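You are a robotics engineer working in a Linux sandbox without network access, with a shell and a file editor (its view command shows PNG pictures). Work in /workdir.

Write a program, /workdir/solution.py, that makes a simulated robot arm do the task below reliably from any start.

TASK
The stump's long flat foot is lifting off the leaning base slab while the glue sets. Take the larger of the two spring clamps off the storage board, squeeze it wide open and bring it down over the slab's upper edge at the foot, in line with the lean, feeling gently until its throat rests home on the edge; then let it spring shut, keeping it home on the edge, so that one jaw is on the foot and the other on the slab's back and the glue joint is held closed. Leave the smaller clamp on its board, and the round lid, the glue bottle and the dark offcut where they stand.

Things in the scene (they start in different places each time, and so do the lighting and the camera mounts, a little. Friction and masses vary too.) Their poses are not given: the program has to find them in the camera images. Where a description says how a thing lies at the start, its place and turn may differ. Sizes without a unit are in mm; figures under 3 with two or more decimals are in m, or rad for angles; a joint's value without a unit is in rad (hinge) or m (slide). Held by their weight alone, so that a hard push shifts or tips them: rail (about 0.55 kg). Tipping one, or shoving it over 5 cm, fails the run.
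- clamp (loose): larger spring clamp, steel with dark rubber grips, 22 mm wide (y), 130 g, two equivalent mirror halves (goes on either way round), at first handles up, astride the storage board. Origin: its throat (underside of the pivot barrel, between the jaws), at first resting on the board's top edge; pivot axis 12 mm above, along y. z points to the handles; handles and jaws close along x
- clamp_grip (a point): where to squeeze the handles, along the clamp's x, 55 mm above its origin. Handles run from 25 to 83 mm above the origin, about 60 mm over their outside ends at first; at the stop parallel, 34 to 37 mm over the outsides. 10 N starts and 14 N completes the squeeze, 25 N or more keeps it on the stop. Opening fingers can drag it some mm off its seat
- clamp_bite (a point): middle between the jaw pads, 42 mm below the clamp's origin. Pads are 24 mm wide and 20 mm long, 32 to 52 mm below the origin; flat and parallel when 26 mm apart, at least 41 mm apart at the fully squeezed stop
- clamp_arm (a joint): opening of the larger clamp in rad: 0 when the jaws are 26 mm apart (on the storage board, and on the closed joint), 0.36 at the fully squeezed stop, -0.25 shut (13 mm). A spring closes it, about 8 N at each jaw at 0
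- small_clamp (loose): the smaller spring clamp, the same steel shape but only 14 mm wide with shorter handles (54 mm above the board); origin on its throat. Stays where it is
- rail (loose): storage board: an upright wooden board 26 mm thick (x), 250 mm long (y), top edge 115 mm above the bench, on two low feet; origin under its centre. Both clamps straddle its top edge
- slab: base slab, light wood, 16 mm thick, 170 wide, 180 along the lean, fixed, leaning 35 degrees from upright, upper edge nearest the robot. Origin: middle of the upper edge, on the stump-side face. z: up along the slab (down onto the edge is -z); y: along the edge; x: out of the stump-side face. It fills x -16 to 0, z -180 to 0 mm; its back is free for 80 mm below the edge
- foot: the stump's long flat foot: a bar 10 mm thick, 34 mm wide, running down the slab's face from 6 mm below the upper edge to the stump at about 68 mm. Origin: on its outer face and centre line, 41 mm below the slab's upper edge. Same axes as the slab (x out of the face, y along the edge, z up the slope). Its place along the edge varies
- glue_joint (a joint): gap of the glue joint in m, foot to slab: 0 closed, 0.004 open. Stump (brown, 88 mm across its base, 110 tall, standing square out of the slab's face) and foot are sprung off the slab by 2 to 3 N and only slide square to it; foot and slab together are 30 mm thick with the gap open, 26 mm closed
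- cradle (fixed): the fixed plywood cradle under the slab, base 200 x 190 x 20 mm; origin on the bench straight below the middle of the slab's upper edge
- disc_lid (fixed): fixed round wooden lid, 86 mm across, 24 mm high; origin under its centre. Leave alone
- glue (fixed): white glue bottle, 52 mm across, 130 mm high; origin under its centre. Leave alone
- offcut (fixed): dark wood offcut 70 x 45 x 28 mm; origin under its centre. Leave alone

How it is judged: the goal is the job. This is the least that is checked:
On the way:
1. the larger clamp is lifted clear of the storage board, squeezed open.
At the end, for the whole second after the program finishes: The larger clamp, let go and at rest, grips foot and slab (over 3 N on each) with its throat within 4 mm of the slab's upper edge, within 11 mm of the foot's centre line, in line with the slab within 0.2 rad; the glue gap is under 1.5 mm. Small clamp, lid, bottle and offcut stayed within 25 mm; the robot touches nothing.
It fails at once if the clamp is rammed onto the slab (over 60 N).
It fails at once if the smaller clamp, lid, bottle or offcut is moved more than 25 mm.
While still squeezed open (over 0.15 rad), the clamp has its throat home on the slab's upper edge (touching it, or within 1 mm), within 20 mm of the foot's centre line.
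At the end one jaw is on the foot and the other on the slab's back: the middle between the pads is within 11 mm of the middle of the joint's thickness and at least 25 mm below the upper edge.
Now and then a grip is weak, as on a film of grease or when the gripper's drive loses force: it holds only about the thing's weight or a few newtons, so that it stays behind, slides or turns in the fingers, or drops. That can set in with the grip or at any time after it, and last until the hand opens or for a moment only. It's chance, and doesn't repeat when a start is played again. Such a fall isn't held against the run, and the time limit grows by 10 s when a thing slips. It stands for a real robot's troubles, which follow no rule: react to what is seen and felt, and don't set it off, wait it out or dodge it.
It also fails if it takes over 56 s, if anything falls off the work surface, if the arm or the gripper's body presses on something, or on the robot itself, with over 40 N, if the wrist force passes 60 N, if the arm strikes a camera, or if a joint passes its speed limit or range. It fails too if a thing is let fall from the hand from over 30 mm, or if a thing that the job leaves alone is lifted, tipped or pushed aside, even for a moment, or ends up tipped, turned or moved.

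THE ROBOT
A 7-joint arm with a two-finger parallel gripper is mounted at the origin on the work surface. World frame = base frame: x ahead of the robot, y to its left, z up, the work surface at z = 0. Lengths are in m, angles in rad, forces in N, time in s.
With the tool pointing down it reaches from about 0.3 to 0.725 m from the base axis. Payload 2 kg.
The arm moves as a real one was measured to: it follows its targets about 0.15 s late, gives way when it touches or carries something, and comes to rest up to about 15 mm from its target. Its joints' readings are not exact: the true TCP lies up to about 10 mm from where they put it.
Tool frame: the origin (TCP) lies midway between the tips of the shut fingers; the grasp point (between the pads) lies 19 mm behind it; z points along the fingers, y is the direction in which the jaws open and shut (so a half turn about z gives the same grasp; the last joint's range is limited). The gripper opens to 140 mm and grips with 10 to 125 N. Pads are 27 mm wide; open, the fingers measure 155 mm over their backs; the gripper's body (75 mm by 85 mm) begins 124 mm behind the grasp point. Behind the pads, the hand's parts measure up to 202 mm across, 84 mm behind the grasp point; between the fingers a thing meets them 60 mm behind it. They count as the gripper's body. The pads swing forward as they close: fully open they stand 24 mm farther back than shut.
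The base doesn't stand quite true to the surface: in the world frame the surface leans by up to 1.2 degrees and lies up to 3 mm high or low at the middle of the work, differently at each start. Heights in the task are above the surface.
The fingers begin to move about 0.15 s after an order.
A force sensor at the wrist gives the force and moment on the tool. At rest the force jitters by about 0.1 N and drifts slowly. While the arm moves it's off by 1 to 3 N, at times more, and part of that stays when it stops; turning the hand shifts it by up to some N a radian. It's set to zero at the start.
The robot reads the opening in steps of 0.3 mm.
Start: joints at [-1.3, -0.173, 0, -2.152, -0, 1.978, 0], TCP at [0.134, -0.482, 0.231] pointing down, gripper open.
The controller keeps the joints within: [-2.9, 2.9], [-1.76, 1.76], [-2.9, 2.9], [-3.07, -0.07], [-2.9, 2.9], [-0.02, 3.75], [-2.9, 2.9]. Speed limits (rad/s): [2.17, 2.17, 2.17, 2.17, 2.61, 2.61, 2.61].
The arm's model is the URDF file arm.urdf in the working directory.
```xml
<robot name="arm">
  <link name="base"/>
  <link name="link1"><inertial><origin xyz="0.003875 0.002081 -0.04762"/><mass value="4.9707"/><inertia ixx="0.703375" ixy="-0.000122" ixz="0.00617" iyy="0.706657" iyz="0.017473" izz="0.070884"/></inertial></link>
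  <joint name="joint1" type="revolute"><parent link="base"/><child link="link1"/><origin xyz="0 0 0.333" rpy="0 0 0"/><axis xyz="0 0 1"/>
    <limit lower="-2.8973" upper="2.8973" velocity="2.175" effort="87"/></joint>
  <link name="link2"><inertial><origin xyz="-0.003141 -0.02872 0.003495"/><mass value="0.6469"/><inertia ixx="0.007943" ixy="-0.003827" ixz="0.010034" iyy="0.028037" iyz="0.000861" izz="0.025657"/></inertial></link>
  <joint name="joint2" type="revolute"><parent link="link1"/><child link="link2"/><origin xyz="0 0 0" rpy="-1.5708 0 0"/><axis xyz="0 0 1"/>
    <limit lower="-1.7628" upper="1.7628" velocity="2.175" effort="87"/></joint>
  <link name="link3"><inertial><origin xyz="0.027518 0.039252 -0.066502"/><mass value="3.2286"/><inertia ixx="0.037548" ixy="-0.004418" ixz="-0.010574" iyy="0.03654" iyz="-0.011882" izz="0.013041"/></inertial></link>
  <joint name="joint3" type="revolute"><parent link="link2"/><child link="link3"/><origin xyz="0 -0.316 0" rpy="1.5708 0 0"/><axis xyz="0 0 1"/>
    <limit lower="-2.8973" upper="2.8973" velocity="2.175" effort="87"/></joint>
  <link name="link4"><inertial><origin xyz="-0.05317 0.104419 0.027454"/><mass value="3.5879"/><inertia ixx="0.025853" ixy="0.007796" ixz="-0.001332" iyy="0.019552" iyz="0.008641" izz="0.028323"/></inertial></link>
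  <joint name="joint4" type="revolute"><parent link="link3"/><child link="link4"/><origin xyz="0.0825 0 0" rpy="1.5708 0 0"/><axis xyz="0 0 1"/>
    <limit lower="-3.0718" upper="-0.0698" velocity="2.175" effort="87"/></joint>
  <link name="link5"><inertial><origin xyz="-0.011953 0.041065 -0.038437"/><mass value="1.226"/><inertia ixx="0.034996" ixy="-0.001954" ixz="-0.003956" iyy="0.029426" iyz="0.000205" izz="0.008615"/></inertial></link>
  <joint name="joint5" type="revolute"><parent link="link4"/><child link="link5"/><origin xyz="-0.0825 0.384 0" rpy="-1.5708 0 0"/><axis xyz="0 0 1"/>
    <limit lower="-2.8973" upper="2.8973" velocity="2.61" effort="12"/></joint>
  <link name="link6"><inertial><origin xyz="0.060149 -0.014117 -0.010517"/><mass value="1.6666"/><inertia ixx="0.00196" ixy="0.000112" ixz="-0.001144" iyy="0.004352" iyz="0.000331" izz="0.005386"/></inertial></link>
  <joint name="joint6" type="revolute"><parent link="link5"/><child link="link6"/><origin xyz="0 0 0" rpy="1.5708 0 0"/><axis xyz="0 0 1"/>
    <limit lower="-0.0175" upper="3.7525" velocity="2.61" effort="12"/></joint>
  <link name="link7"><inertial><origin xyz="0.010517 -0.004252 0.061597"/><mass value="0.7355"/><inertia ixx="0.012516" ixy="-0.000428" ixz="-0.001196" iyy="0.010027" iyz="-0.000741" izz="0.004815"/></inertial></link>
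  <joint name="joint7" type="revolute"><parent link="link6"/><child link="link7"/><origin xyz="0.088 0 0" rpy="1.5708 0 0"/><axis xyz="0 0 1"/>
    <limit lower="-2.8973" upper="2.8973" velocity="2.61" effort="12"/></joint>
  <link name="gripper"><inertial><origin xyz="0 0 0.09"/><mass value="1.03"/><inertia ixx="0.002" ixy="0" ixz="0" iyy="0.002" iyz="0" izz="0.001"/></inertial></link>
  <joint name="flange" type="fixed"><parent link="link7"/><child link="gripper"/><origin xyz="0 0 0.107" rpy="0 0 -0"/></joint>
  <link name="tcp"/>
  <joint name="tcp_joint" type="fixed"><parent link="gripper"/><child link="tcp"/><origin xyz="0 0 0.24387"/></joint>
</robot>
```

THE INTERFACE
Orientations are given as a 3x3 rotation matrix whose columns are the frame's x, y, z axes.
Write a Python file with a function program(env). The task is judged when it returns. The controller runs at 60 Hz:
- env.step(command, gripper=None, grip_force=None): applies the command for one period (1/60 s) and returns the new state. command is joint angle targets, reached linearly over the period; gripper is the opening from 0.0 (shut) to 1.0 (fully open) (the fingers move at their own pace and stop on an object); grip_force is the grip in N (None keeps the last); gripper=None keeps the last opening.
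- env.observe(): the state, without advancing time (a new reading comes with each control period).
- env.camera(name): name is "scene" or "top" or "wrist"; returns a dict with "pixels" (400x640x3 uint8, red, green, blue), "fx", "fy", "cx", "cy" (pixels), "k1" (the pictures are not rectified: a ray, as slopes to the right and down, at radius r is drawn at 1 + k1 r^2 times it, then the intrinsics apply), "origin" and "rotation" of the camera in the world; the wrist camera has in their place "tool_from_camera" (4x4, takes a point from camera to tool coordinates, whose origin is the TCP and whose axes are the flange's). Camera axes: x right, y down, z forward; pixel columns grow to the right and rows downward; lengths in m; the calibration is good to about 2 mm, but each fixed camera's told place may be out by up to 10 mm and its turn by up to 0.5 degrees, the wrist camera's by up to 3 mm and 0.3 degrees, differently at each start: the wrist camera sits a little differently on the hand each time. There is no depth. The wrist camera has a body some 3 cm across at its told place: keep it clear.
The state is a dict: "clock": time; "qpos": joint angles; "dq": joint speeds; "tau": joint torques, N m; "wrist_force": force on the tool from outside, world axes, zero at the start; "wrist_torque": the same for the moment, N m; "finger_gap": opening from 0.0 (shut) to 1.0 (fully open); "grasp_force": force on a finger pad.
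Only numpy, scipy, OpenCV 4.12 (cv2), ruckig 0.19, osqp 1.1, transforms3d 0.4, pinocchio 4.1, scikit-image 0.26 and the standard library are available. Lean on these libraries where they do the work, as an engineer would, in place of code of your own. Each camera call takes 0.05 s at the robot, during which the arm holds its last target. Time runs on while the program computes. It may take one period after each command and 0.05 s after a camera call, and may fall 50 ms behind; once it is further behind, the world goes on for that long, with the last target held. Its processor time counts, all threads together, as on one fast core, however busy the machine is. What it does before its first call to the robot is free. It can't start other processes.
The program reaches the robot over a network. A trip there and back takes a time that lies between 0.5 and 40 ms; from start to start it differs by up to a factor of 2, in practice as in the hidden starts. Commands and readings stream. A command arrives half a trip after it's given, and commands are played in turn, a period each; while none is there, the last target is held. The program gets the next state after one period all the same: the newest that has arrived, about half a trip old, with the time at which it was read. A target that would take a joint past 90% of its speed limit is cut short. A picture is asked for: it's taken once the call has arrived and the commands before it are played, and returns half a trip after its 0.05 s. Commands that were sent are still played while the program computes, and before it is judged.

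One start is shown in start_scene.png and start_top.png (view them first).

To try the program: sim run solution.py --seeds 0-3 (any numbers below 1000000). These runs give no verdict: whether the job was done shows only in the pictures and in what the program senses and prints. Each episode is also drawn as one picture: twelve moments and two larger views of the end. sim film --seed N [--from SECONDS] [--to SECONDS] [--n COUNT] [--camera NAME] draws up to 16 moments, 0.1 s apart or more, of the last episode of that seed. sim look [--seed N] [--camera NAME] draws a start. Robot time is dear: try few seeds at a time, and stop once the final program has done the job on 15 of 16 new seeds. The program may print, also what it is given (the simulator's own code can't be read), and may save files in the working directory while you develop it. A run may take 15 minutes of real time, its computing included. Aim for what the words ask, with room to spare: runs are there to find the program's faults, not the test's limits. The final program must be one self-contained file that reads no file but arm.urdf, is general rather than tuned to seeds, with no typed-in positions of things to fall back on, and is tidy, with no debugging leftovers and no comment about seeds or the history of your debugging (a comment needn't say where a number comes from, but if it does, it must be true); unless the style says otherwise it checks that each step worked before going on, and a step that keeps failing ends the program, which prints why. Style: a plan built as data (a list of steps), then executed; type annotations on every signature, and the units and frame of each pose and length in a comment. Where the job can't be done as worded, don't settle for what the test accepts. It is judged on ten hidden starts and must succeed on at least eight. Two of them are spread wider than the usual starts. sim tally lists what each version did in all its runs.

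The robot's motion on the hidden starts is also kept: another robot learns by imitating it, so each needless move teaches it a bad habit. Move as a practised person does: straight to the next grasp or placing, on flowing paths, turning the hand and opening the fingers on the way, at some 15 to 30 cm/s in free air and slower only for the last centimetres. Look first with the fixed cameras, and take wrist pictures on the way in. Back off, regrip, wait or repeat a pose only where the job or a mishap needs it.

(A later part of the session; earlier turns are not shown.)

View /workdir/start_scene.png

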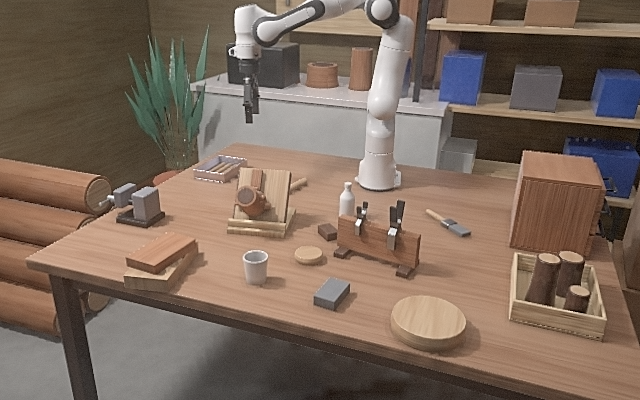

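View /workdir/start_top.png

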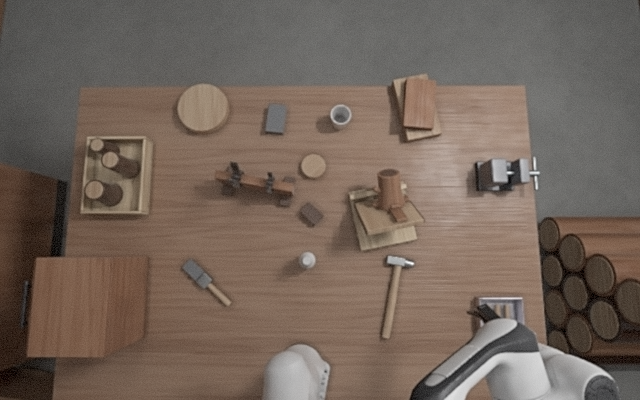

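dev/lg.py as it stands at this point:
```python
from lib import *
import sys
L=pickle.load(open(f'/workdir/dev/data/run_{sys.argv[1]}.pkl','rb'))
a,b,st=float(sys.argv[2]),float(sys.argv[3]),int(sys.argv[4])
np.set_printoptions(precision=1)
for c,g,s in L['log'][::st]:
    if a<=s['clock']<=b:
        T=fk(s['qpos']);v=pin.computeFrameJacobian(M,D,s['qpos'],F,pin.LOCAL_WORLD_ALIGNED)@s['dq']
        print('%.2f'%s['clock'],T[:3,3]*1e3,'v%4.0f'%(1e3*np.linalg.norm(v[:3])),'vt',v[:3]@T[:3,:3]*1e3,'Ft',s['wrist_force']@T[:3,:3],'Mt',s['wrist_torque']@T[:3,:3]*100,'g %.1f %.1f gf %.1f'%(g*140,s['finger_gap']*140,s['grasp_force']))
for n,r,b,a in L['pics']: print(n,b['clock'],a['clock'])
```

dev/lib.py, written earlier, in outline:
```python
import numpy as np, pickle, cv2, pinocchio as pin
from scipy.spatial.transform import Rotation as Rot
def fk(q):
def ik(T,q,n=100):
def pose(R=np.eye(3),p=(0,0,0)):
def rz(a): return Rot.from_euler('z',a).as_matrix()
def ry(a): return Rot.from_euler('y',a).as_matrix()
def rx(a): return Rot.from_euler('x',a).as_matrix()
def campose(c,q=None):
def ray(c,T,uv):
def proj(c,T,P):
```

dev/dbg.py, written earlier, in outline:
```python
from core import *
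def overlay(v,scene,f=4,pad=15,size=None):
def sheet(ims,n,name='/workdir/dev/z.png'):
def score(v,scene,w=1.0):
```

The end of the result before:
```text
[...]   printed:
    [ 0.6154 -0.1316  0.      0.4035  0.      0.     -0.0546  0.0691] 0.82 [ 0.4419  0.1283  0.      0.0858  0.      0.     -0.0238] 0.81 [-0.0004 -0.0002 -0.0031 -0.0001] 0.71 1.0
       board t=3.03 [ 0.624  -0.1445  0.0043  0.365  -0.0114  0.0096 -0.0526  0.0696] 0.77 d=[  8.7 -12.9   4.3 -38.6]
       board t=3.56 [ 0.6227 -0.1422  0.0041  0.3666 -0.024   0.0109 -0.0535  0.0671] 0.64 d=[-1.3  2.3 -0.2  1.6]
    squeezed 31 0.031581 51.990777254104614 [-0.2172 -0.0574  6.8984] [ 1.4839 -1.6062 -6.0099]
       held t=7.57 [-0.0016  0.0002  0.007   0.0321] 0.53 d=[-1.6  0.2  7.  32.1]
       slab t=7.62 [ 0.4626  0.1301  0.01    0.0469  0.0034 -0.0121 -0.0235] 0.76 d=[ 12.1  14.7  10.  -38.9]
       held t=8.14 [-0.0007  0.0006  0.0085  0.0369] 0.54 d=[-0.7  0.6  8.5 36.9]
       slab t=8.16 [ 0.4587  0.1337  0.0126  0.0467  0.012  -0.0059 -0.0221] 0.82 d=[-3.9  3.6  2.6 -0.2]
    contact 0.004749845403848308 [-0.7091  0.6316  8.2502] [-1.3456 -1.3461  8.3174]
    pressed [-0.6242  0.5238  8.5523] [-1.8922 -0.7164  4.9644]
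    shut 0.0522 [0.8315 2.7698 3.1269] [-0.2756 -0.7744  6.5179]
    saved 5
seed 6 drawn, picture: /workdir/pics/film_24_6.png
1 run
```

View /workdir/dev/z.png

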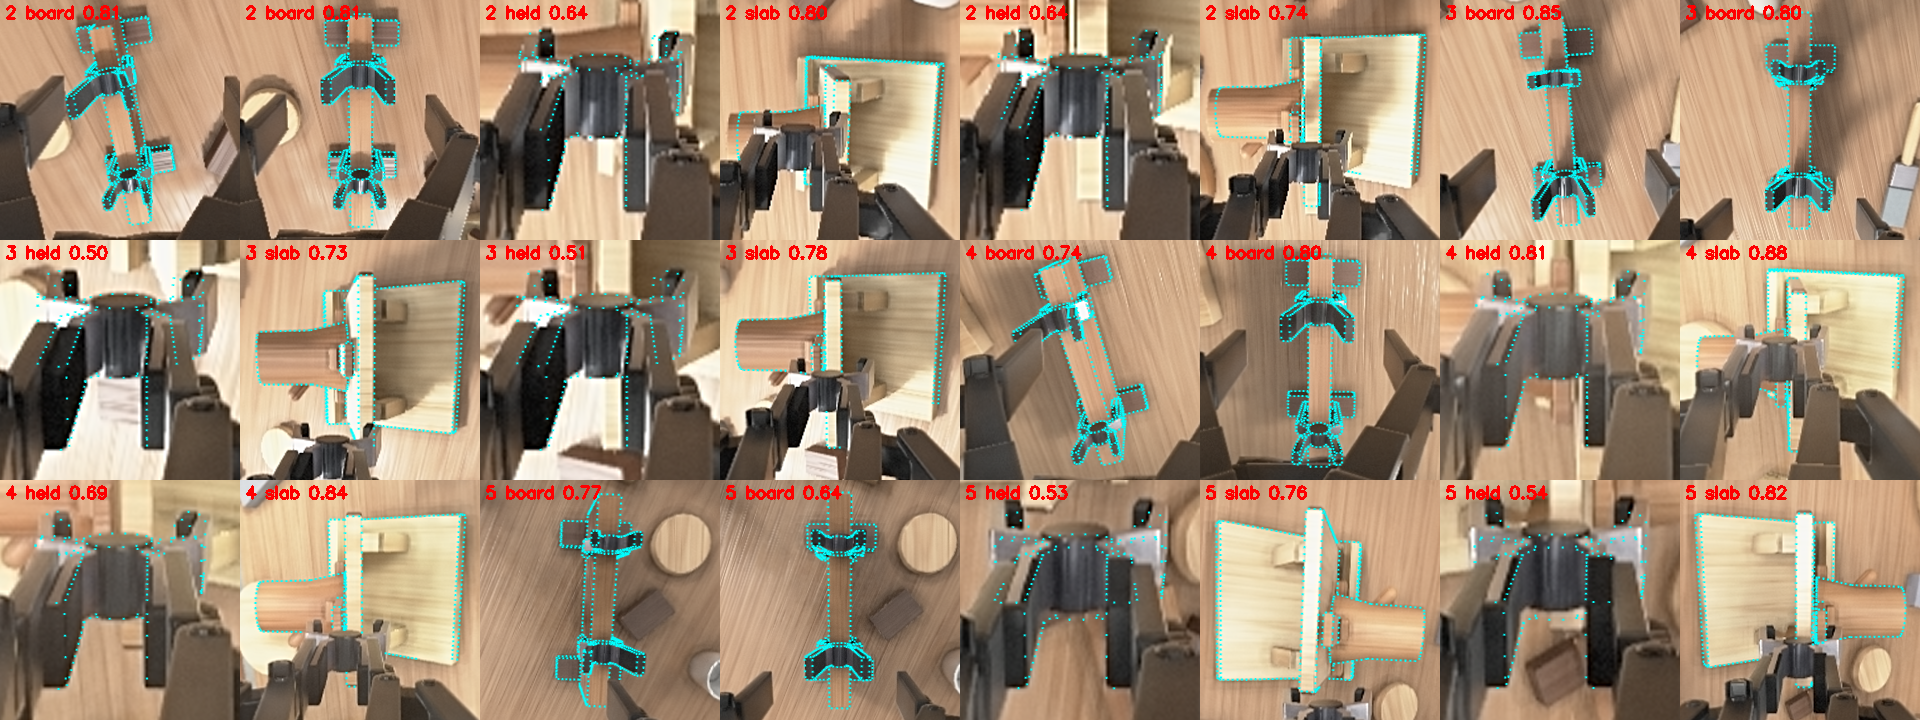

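```bash
cd /workdir/dev; python3 - <<'E'
import pickle,cv2,numpy as np
L=pickle.load(open('data/run_2.pkl','rb'))
o=[]
for i in (3,5):
    n,p,px,v,s=L['fits'][i];f=3.8;im=cv2.resize(p[60:310,200:450],None,fx=f,fy=f,interpolation=cv2.INTER_CUBIC)[...,::-1].copy()
    for q in (px-(200,60)+.5)*f-.5: cv2.circle(im,tuple((q*4).astype(int)),5,(255,255,0),-1,cv2.LINE_AA,2)
    o.append(im)
a=cv2.resize(L['pics'][-1][1]['pixels'][90:290,200:450],None,fx=3.8,fy=3.8,interpolation=cv2.INTER_CUBIC)[...,::-1]
b=cv2.resize(L['pics'][-2][1]['pixels'][140:260,330:480],(950,760),interpolation=cv2.INTER_CUBIC)[...,::-1]
cv2.imwrite('z.png',np.vstack([np.hstack(o),np.hstack([a,b])]))
E
python3 lg.py 2 7 10.5 3
```

View /workdir/dev/z.png

```text
7.03 [445.9  62.  336.7] v 293 vt [ 218.1 -180.3  -77.6] Ft [ 1.1 -1.2  0.7] Mt [ 95.4 -11.6  -5.4] g 0.0 31.8 gf 50.9
7.08 [437.9  74.4 336.5] v 295 vt [ 223.2 -175.8  -79. ] Ft [ 0.7 -0.7 -0. ] Mt [97.7 -9.1 -4.7] g 0.0 31.8 gf 50.9
7.13 [429.9  86.8 336.1] v 295 vt [ 221.4 -177.   -80.2] Ft [0.5 1.2 1.5] Mt [103.5  -7.9  -5.4] g 0.0 31.8 gf 50.9
7.18 [421.8  99.  335.5] v 293 vt [ 218.1 -177.7  -80.7] Ft [-0.  -0.4  0.9] Mt [107.8  -8.5  -6.1] g 0.0 31.8 gf 50.9
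7.23 [413.6 111.  334.8] v 291 vt [ 217.1 -175.6  -81.6] Ft [ 0.1 -1.  -0.2] Mt [112.9  -8.5  -6.2] g 0.0 31.8 gf 50.9
7.28 [405.4 123.  334. ] v 290 vt [ 217.3 -173.5  -80.6] Ft [-0.9 -0.4 -1. ] Mt [117.9  -8.6  -5.5] g 0.0 31.8 gf 50.9
7.33 [397.3 134.9 333. ] v 289 vt [ 218.5 -171.3  -79. ] Ft [ 0.6 -2.5  0.9] Mt [121.2  -7.7  -6.2] g 0.0 31.8 gf 50.9
7.38 [389.4 146.8 331.8] v 284 vt [ 216.1 -167.9  -74.3] Ft [ 0.3 -2.6  0.1] Mt [127.1  -4.4  -5.2] g 0.0 31.8 gf 50.9
7.43 [381.8 158.3 330.4] v 270 vt [ 206.7 -160.3  -65.2] Ft [-0.7 -1.3 -0.4] Mt [132.7  -1.2  -5.1] g 0.0 31.8 gf 50.9
7.54 [367.3 181.1 326.2] v 250 vt [ 195.2 -151.2  -39. ] Ft [ 1.1 -1.9 -0.1] Mt [138.4   0.4  -6. ] g 0.0 31.8 gf 50.9
7.59 [361.8 190.3 323.6] v 194 vt [ 150.  -122.1  -17.2] Ft [ 0.6 -0.4 -0.8] Mt [140.    7.8  -7.2] g 0.0 31.8 gf 50.9
7.64 [357.7 197.2 320.6] v 152 vt [ 111.  -102.9    8.1] Ft [ 0.9 -1.7 -0.3] Mt [147.6   9.8  -5. ] g 0.0 31.8 gf 50.9
7.69 [355.1 202.5 317.1] v 129 vt [ 94.  -79.3  38.7] Ft [ 0.2 -2.8 -0.4] Mt [150.4  -2.2  -6. ] g 0.0 31.8 gf 50.9
7.74 [354.6 207.4 312.8] v 138 vt [ 97.8 -52.4  81.9] Ft [-0.1 -2.7 -0.5] Mt [150.6  -6.6  -7.8] g 0.0 31.8 gf 50.9
7.79 [356.3 212.2 307.4] v 163 vt [100.4 -33.8 124.4] Ft [ 0.5 -2.6 -1. ] Mt [140.5 -10.1  -6.5] g 0.0 31.8 gf 50.9
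7.84 [359.7 216.8 300.9] v 182 vt [ 91.7 -18.9 155.5] Ft [-1.6 -3.7  0.1] Mt [140.9   1.1  -6. ] g 0.0 31.8 gf 50.9
7.89 [364.1 220.6 293.9] v 180 vt [ 70.2  -7.  165.2] Ft [-0.7 -1.9 -0.1] Mt [138.4   1.6  -6. ] g 0.0 31.8 gf 50.9
7.94 [368.9 223.2 287.3] v 163 vt [ 49.1   1.  155.3] Ft [ 0.4 -2.2  0.8] Mt [134.5  -0.5  -5.5] g 0.0 31.8 gf 50.9
7.99 [373.3 224.8 281.4] v 139 vt [ 34.2   5.  135. ] Ft [ 1.4 -1.9  0.4] Mt [129.7  -3.6  -4.9] g 0.0 31.8 gf 50.9
8.04 [377.1 226.  276.4] v 116 vt [ 25.    5.4 113.5] Ft [ 1.5 -1.3  1. ] Mt [128.3  -6.   -6.1] g 0.0 31.8 gf 50.9
8.15 [383.6 227.3 267.7] v  94 vt [10.4  2.2 93.2] Ft [-0.4 -0.5  0.8] Mt [125.7  -4.2  -5.1] g 0.0 31.8 gf 50.9
8.20 [385.9 227.3 264.1] v  79 vt [ 2.6 -3.  78.4] Ft [-0.  -0.8  0.7] Mt [131.2 -10.3  -5.6] g 0.0 31.8 gf 50.9
8.25 [387.9 227.2 260.9] v  71 vt [ 0.3 -0.1 71.1] Ft [ 0.8 -1.4  1. ] Mt [131.5  -7.6  -6.4] g 0.0 31.8 gf 50.9
8.30 [389.7 227.  258.3] v  60 vt [-2.4  3.8 60.1] Ft [ 1.  -1.6  0.9] Mt [132.1  -7.7  -5.8] g 0.0 31.8 gf 50.9
8.35 [391.4 226.6 256.1] v  52 vt [-6.9  7.  51.4] Ft [ 0.7 -1.3  0.8] Mt [130.3  -7.7  -5.9] g 0.0 31.8 gf 50.9
8.40 [393.1 226.1 254.3] v  48 vt [-9.7  8.5 46.4] Ft [ 0.5 -0.8  1.2] Mt [129.2 -10.   -4.9] g 0.0 31.8 gf 50.9
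8.45 [394.6 225.4 252.6] v  47 vt [-10.7   7.4  45.2] Ft [-0.5 -0.5  1.6] Mt [128.2 -10.6  -6.2] g 0.0 31.8 gf 50.9
8.50 [396.  224.8 250.8] v  47 vt [-8.9  5.  46.1] Ft [-0.7 -1.   1.1] Mt [127.7 -13.1  -4.6] g 0.0 31.8 gf 50.9
8.55 [397.4 224.3 249. ] v  49 vt [-7.2  2.8 48.2] Ft [ 0.3 -1.2  1.4] Mt [127.8 -13.6  -5.6] g 0.0 31.8 gf 50.9
8.60 [398.8 223.9 247.1] v  45 vt [-4.5  2.8 45.1] Ft [-0.1 -1.1  1.4] Mt [129.1 -13.7  -4.9] g 0.0 31.8 gf 50.9
8.65 [400.1 223.6 245.2] v  50 vt [-2.9  2.6 49.9] Ft [-0.2 -0.9  0.7] Mt [129.2 -11.   -5.3] g 0.0 31.8 gf 50.9
8.70 [401.7 223.3 243.1] v  55 vt [-2.6  3.  55. ] Ft [-0.  -1.1  0.9] Mt [127.  -13.1  -6.1] g 0.0 31.8 gf 50.9
8.75 [403.3 223.1 240.8] v  58 vt [-1.5  3.2 58.3] Ft [ 0.1 -1.   1.7] Mt [129.2 -11.9  -5.6] g 0.0 31.8 gf 50.9
8.80 [405.1 222.9 238.4] v  61 vt [-1.5  1.4 60.7] Ft [-0.2 -0.6  0.5] Mt [129.5 -13.2  -5.4] g 0.0 31.8 gf 50.9
8.85 [406.8 222.8 235.9] v  60 vt [ 0.3  1.8 60.3] Ft [ 0.1 -1.3  0.1] Mt [128.  -12.5  -6.5] g 0.0 31.8 gf 50.9
8.90 [408.5 222.6 233.4] v  60 vt [ 0.7  1.3 60.1] Ft [ 0.5 -1.   0.9] Mt [129.6 -13.2  -5.3] g 0.0 31.8 gf 50.9
8.95 [410.2 222.5 230.9] v  60 vt [ 0.6  1.4 60.1] Ft [ 0.2 -2.1  0.9] Mt [129.7 -12.8  -4.5] g 0.0 31.8 gf 50.9
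9.00 [411.9 222.4 228.5] v  60 vt [ 0.2  1.7 59.5] Ft [ 0.1 -1.9  0. ] Mt [129.3 -11.8  -5.3] g 0.0 31.8 gf 50.9
9.05 [413.6 222.3 226. ] v  60 vt [-0.2  1.7 60. ] Ft [-0.3 -1.1  0.4] Mt [128.9 -12.6  -5.4] g 0.0 31.8 gf 50.9
9.10 [415.3 222.2 223.6] v  60 vt [ 0.5  1.8 59.6] Ft [ 0.  -1.3  0.5] Mt [128.5 -12.1  -6.1] g 0.0 31.8 gf 50.9
9.15 [417.  222.1 221.2] v  60 vt [ 0.2  1.5 59.6] Ft [-0.8 -0.9  1.5] Mt [128.1 -11.5  -4.5] g 0.0 31.8 gf 50.9
9.20 [418.5 222.5 219.7] v   4 vt [ 3.  -0.9  1.6] Ft [ -5.6  -6.4 -26.9] Mt [ 382.4 -274.9  -12.8] g 0.0 31.8 gf 54.5
9.25 [418.4 222.6 219.7] v   2 vt [-1.4 -0.4 -1.6] Ft [ -6.3  -5.8 -18.7] Mt [ 331.9 -253.3  -13. ] g 0.0 31.8 gf 53.4
9.30 [418.4 222.5 219.8] v   2 vt [-1.  -0.5 -1.2] Ft [ -5.6  -6.2 -17.3] Mt [ 333.5 -227.6  -12.2] g 0.0 31.8 gf 53.2
9.35 [418.3 222.5 219.8] v   2 vt [-1.5 -1.8 -0.7] Ft [ -4.8  -5.2 -14.6] Mt [ 304.8 -205.3  -10.6] g 0.0 31.8 gf 52.9
9.40 [418.3 222.4 219.9] v   2 vt [-0.4 -0.1 -1.8] Ft [ -4.2  -4.8 -13. ] Mt [ 281.5 -188.8  -10.5] g 0.0 31.8 gf 52.7
9.45 [418.1 222.1 219.9] v   3 vt [-1.4 -1.8 -2.4] Ft [-1.8 -4.1 -7.7] Mt [245.2 -81.5  -8. ] g 31.8 31.8 gf 52.0
9.50 [418.  222.1 219.9] v   1 vt [ 0.4 -0.2 -0.7] Ft [-1.6 -3.2 -6.6] Mt [210.8 -73.3  -6.2] g 33.6 31.8 gf 51.8
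9.55 [418.  222.1 219.9] v   0 vt [ 0.   0.3 -0. ] Ft [-1.5 -3.3 -7. ] Mt [212.9 -75.   -6.9] g 35.4 31.8 gf 51.8
9.60 [418.  222.1 219.9] v   0 vt [-0.3 -0.1  0.2] Ft [-1.7 -3.2 -7. ] Mt [212.4 -74.1  -7.3] g 37.2 31.8 gf 51.9
9.65 [418.  222.1 219.8] v   3 vt [-1.5 -1.5  2.2] Ft [ 0.1 -0.3 -1.2] Mt [99. -5. -4.] g 39.0 33.4 gf 25.0
9.70 [417.9 222.  219.5] v   8 vt [-1.3 -4.1  6.7] Ft [ 0.1  0.1 -1.2] Mt [88.2 -3.3 -6. ] g 40.8 35.0 gf 11.7
9.75 [418.4 222.1 219.3] v  19 vt [ 6.2 13.9 11.5] Ft [-0.8 -0.3 -3.6] Mt [102.6 -34.8  -5. ] g 42.5 36.8 gf 9.1
9.80 [419.2 222.5 219.1] v  17 vt [12.3  5.  10.6] Ft [-1.1 -2.1 -7. ] Mt [172.5 -45.   -6.4] g 44.3 38.6 gf 9.2
9.85 [419.7 223.  218.8] v  13 vt [ 7.9  3.5 10. ] Ft [-0.8 -2.3 -7.2] Mt [176.1 -49.   -6.2] g 46.1 40.5 gf 9.0
9.90 [420.1 223.2 218.5] v  10 vt [2.8 1.2 9.1] Ft [-1.  -2.5 -6.8] Mt [181.2 -49.5  -5.6] g 47.9 42.0 gf 8.9
9.95 [420.4 223.3 218.2] v   9 vt [-1.8  0.1  8.6] Ft [-0.8 -2.6 -5.6] Mt [174.  -47.8  -6. ] g 49.7 43.8 gf 8.5
10.00 [420.6 223.2 217.8] v  10 vt [-1.8  0.2  9.5] Ft [-0.7 -2.  -5.6] Mt [160.5 -41.7  -5.7] g 51.5 45.7 gf 8.3
10.05 [420.9 223.1 217.4] v  10 vt [-0.8  0.8 10.4] Ft [-0.6 -1.4 -5.4] Mt [152.3 -38.4  -6.2] g 53.2 47.5 gf 8.1
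10.10 [421.2 223.  217. ] v  10 vt [2.2 1.9 9.8] Ft [-0.8 -1.8 -5.4] Mt [155.1 -40.7  -6. ] g 55.0 49.3 gf 7.7
10.15 [421.5 223.1 216.7] v  11 vt [ 1.6 -0.9 10.7] Ft [-0.6 -1.8 -4.8] Mt [162.8 -31.9  -6. ] g 56.8 51.2 gf 6.3
10.20 [421.9 223.3 216.2] v  14 vt [ 3.8  0.5 13.1] Ft [-0.6 -1.7 -4.8] Mt [152.4 -25.7  -7.4] g 58.0 52.7 gf 4.2
10.25 [422.3 223.4 215.7] v  15 vt [ 3.3 -0.  14.6] Ft [-0.9 -1.5 -4.5] Mt [147.7 -24.7  -6.3] g 62.3 54.5 gf 3.8
10.30 [422.8 223.5 215.1] v  16 vt [ 2.4 -1.9 15.7] Ft [-0.4 -1.5 -4. ] Mt [152.4 -20.8  -7. ] g 66.5 56.4 gf 3.0
10.35 [423.3 223.3 214.2] v  29 vt [-8.4 -1.3 27.2] Ft [ 0.3 -1.4 -1.1] Mt [122.7  -8.1  -5.3] g 70.8 57.9 gf 0.3
10.40 [424.  222.9 212.9] v  29 vt [-9.5 -2.  27.5] Ft [ 0.  -0.7  0.1] Mt [100.4 -13.3  -5. ] g 75.1 61.1 gf 0.0
10.45 [424.  222.6 212.3] v  10 vt [ 7.1  5.  -5.6] Ft [ 0.1 -1.7  0.8] Mt [121.9 -15.9  -7.1] g 79.3 65.2 gf 0.1
10.50 [424.  222.8 212.6] v  11 vt [ 5.8  7.7 -5.6] Ft [-0.2 -1.2 -0.3] Mt [110.6 -15.8  -5.6] g 83.6 69.7 gf 0.0
top 0.0 0.0583
scene 0.0583 0.1167
wrist 0.1167 0.175
wrist 2.9167 2.975
wrist 3.5083 3.5667
wrist 7.4333 7.4917
wrist 8.0417 8.1
scene 11.7167 11.7833
wrist 11.7833 11.8417
```

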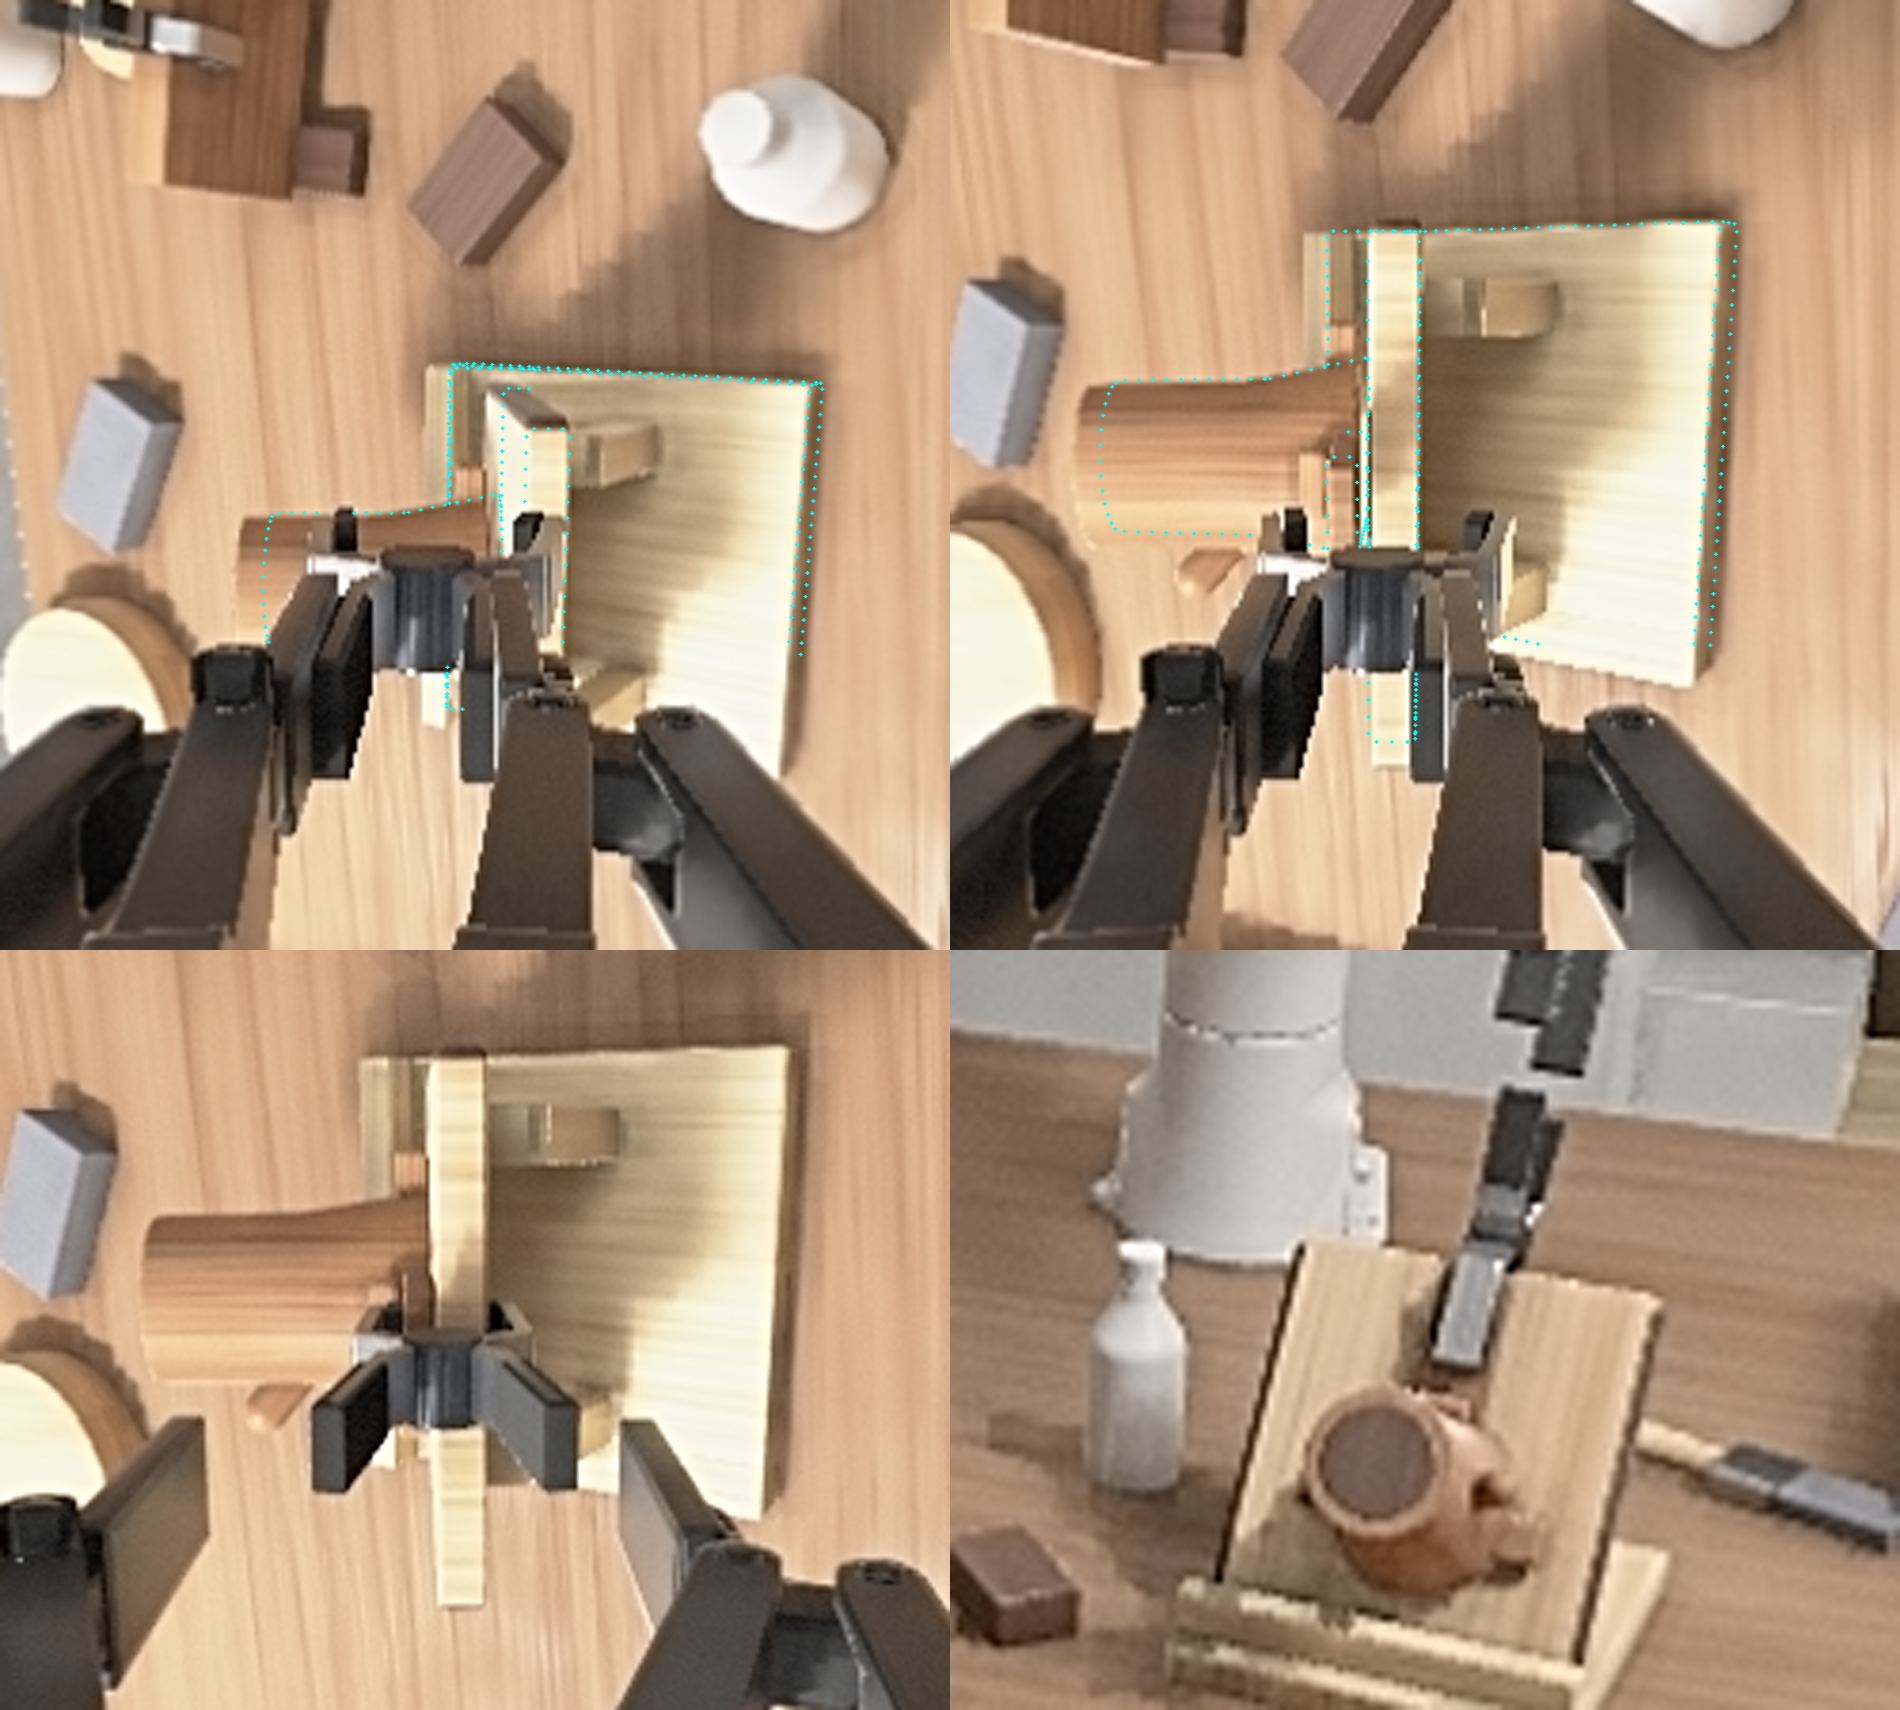

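```bash
cd /workdir/dev; export OMP_NUM_THREADS=1 OPENBLAS_NUM_THREADS=1; cat > shape3.py <<'E'
import lib,pickle
from dbg import *
from multiprocessing import Pool
LEAN=np.radians(35)
def make(g):
    S=pose((0,0,g['H']*MM),(0,-LEAN,0))
    fixed=[apply(S,box((-16,0),(-85,85),(-180,0))),box((g['c0'],g['c0']+200),(-95,95),(0,20)),apply(S,box((g['l0'],g['l1']),(-95,95),(g['lz0'],-180))),
      apply(S,box((g['p0'],g['l1']),(-95,95),(-181,g['pz'])))]
    for s in(-1,1):
        y=(s*g['y0'],s*g['y1'])
        fixed+=[apply(S,box((g['bx'],-16),y,(-180,g['bz']))),box((g['x0'],g['x1']),y,(20,g['h']))]
    cone=lambda *rings:np.array([(x,y,z) for x,r in rings for y,z in circle(r,0,g['sz'])])*MM
    st=[box((4,14),(-17,17),(-85,-6)),cone((4,44),(g['m'],30)),cone((5,g['r1']),(g['top'],g['r2'])),box((4,g['rx']),(-g['ry'],g['ry']),(g['sz']-g['rw'],g['sz']+g['rw'])),box((14,g['kx']),(-g['ky'],g['ky']),(-85,g['kz']))]
    A=Body(fixed,.006);B=Body([apply(S,s) for s in st],.006)
    def build(x):
        T=standing(x); return [(A,T),(B,T@pose((0,x[6],0)))]
    return build
g=dict(H=177,c0=-55,l0=-19,l1=28,lz0=-191,p0=16,pz=-165,y0=45,y1=69,bx=-36,bz=-85,x0=12,x1=30,h=85,sz=-118,m=68,r1=35,r2=33,top=113,rx=18,ry=58,rw=11,kx=26,ky=12,kz=-68)
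V=[];X=[]
for c,s in pickle.load(open('data/survey1.pkl','rb'))[0][1:5]:
    T=lib.fk(s['qpos']);V.append(View(c,T@c['tool_from_camera'],fingers(KNUCKLE,T,.091)+fingers(PAD,T,.091)));X.append(np.array([.585,-.302,-.002,.394,0,0.025,.011]))
X[3][:3]=.589,-.293,.003
for k in range(1,6):
    L=pickle.load(open(f'data/run_{k}.pkl','rb'));n,c,b,a=L['pics'][-1];T=lib.fk(a['qpos']);x=L['fits'][-1][3]
    V.append(View(c,T@c['tool_from_camera'],fingers(KNUCKLE,T,.085)+fingers(PAD,T,.085)+[(CLAMP,T@pose((0,0,.1),(np.pi,0,0))@pose(turn=(0,0,np.pi/2)))]));X.append(x)
def multi(i):
    rng=np.random.default_rng(i);b=make(g);sp=np.array([.01,.01,.01,.03,.015,.015,.003])
    return max((finish(fit([V[i]],b,X[i]+rng.normal(0,1,7)*[.005,.005,.008,.01,.012,.012,.001],sp,(4,3,2,1.5,1,1))) for _ in range(40)),key=lambda f:f.support).values
if __name__=='__main__':
    X=Pool(4).map(multi,range(len(V)))
    sheet([overlay(v,make(g)(x),size=(640,560)) for v,x in zip(V,X)],3)
    pickle.dump(X,open('data/X3.pkl','wb'))
E
python3 shape3.py
```

View /workdir/dev/z.png

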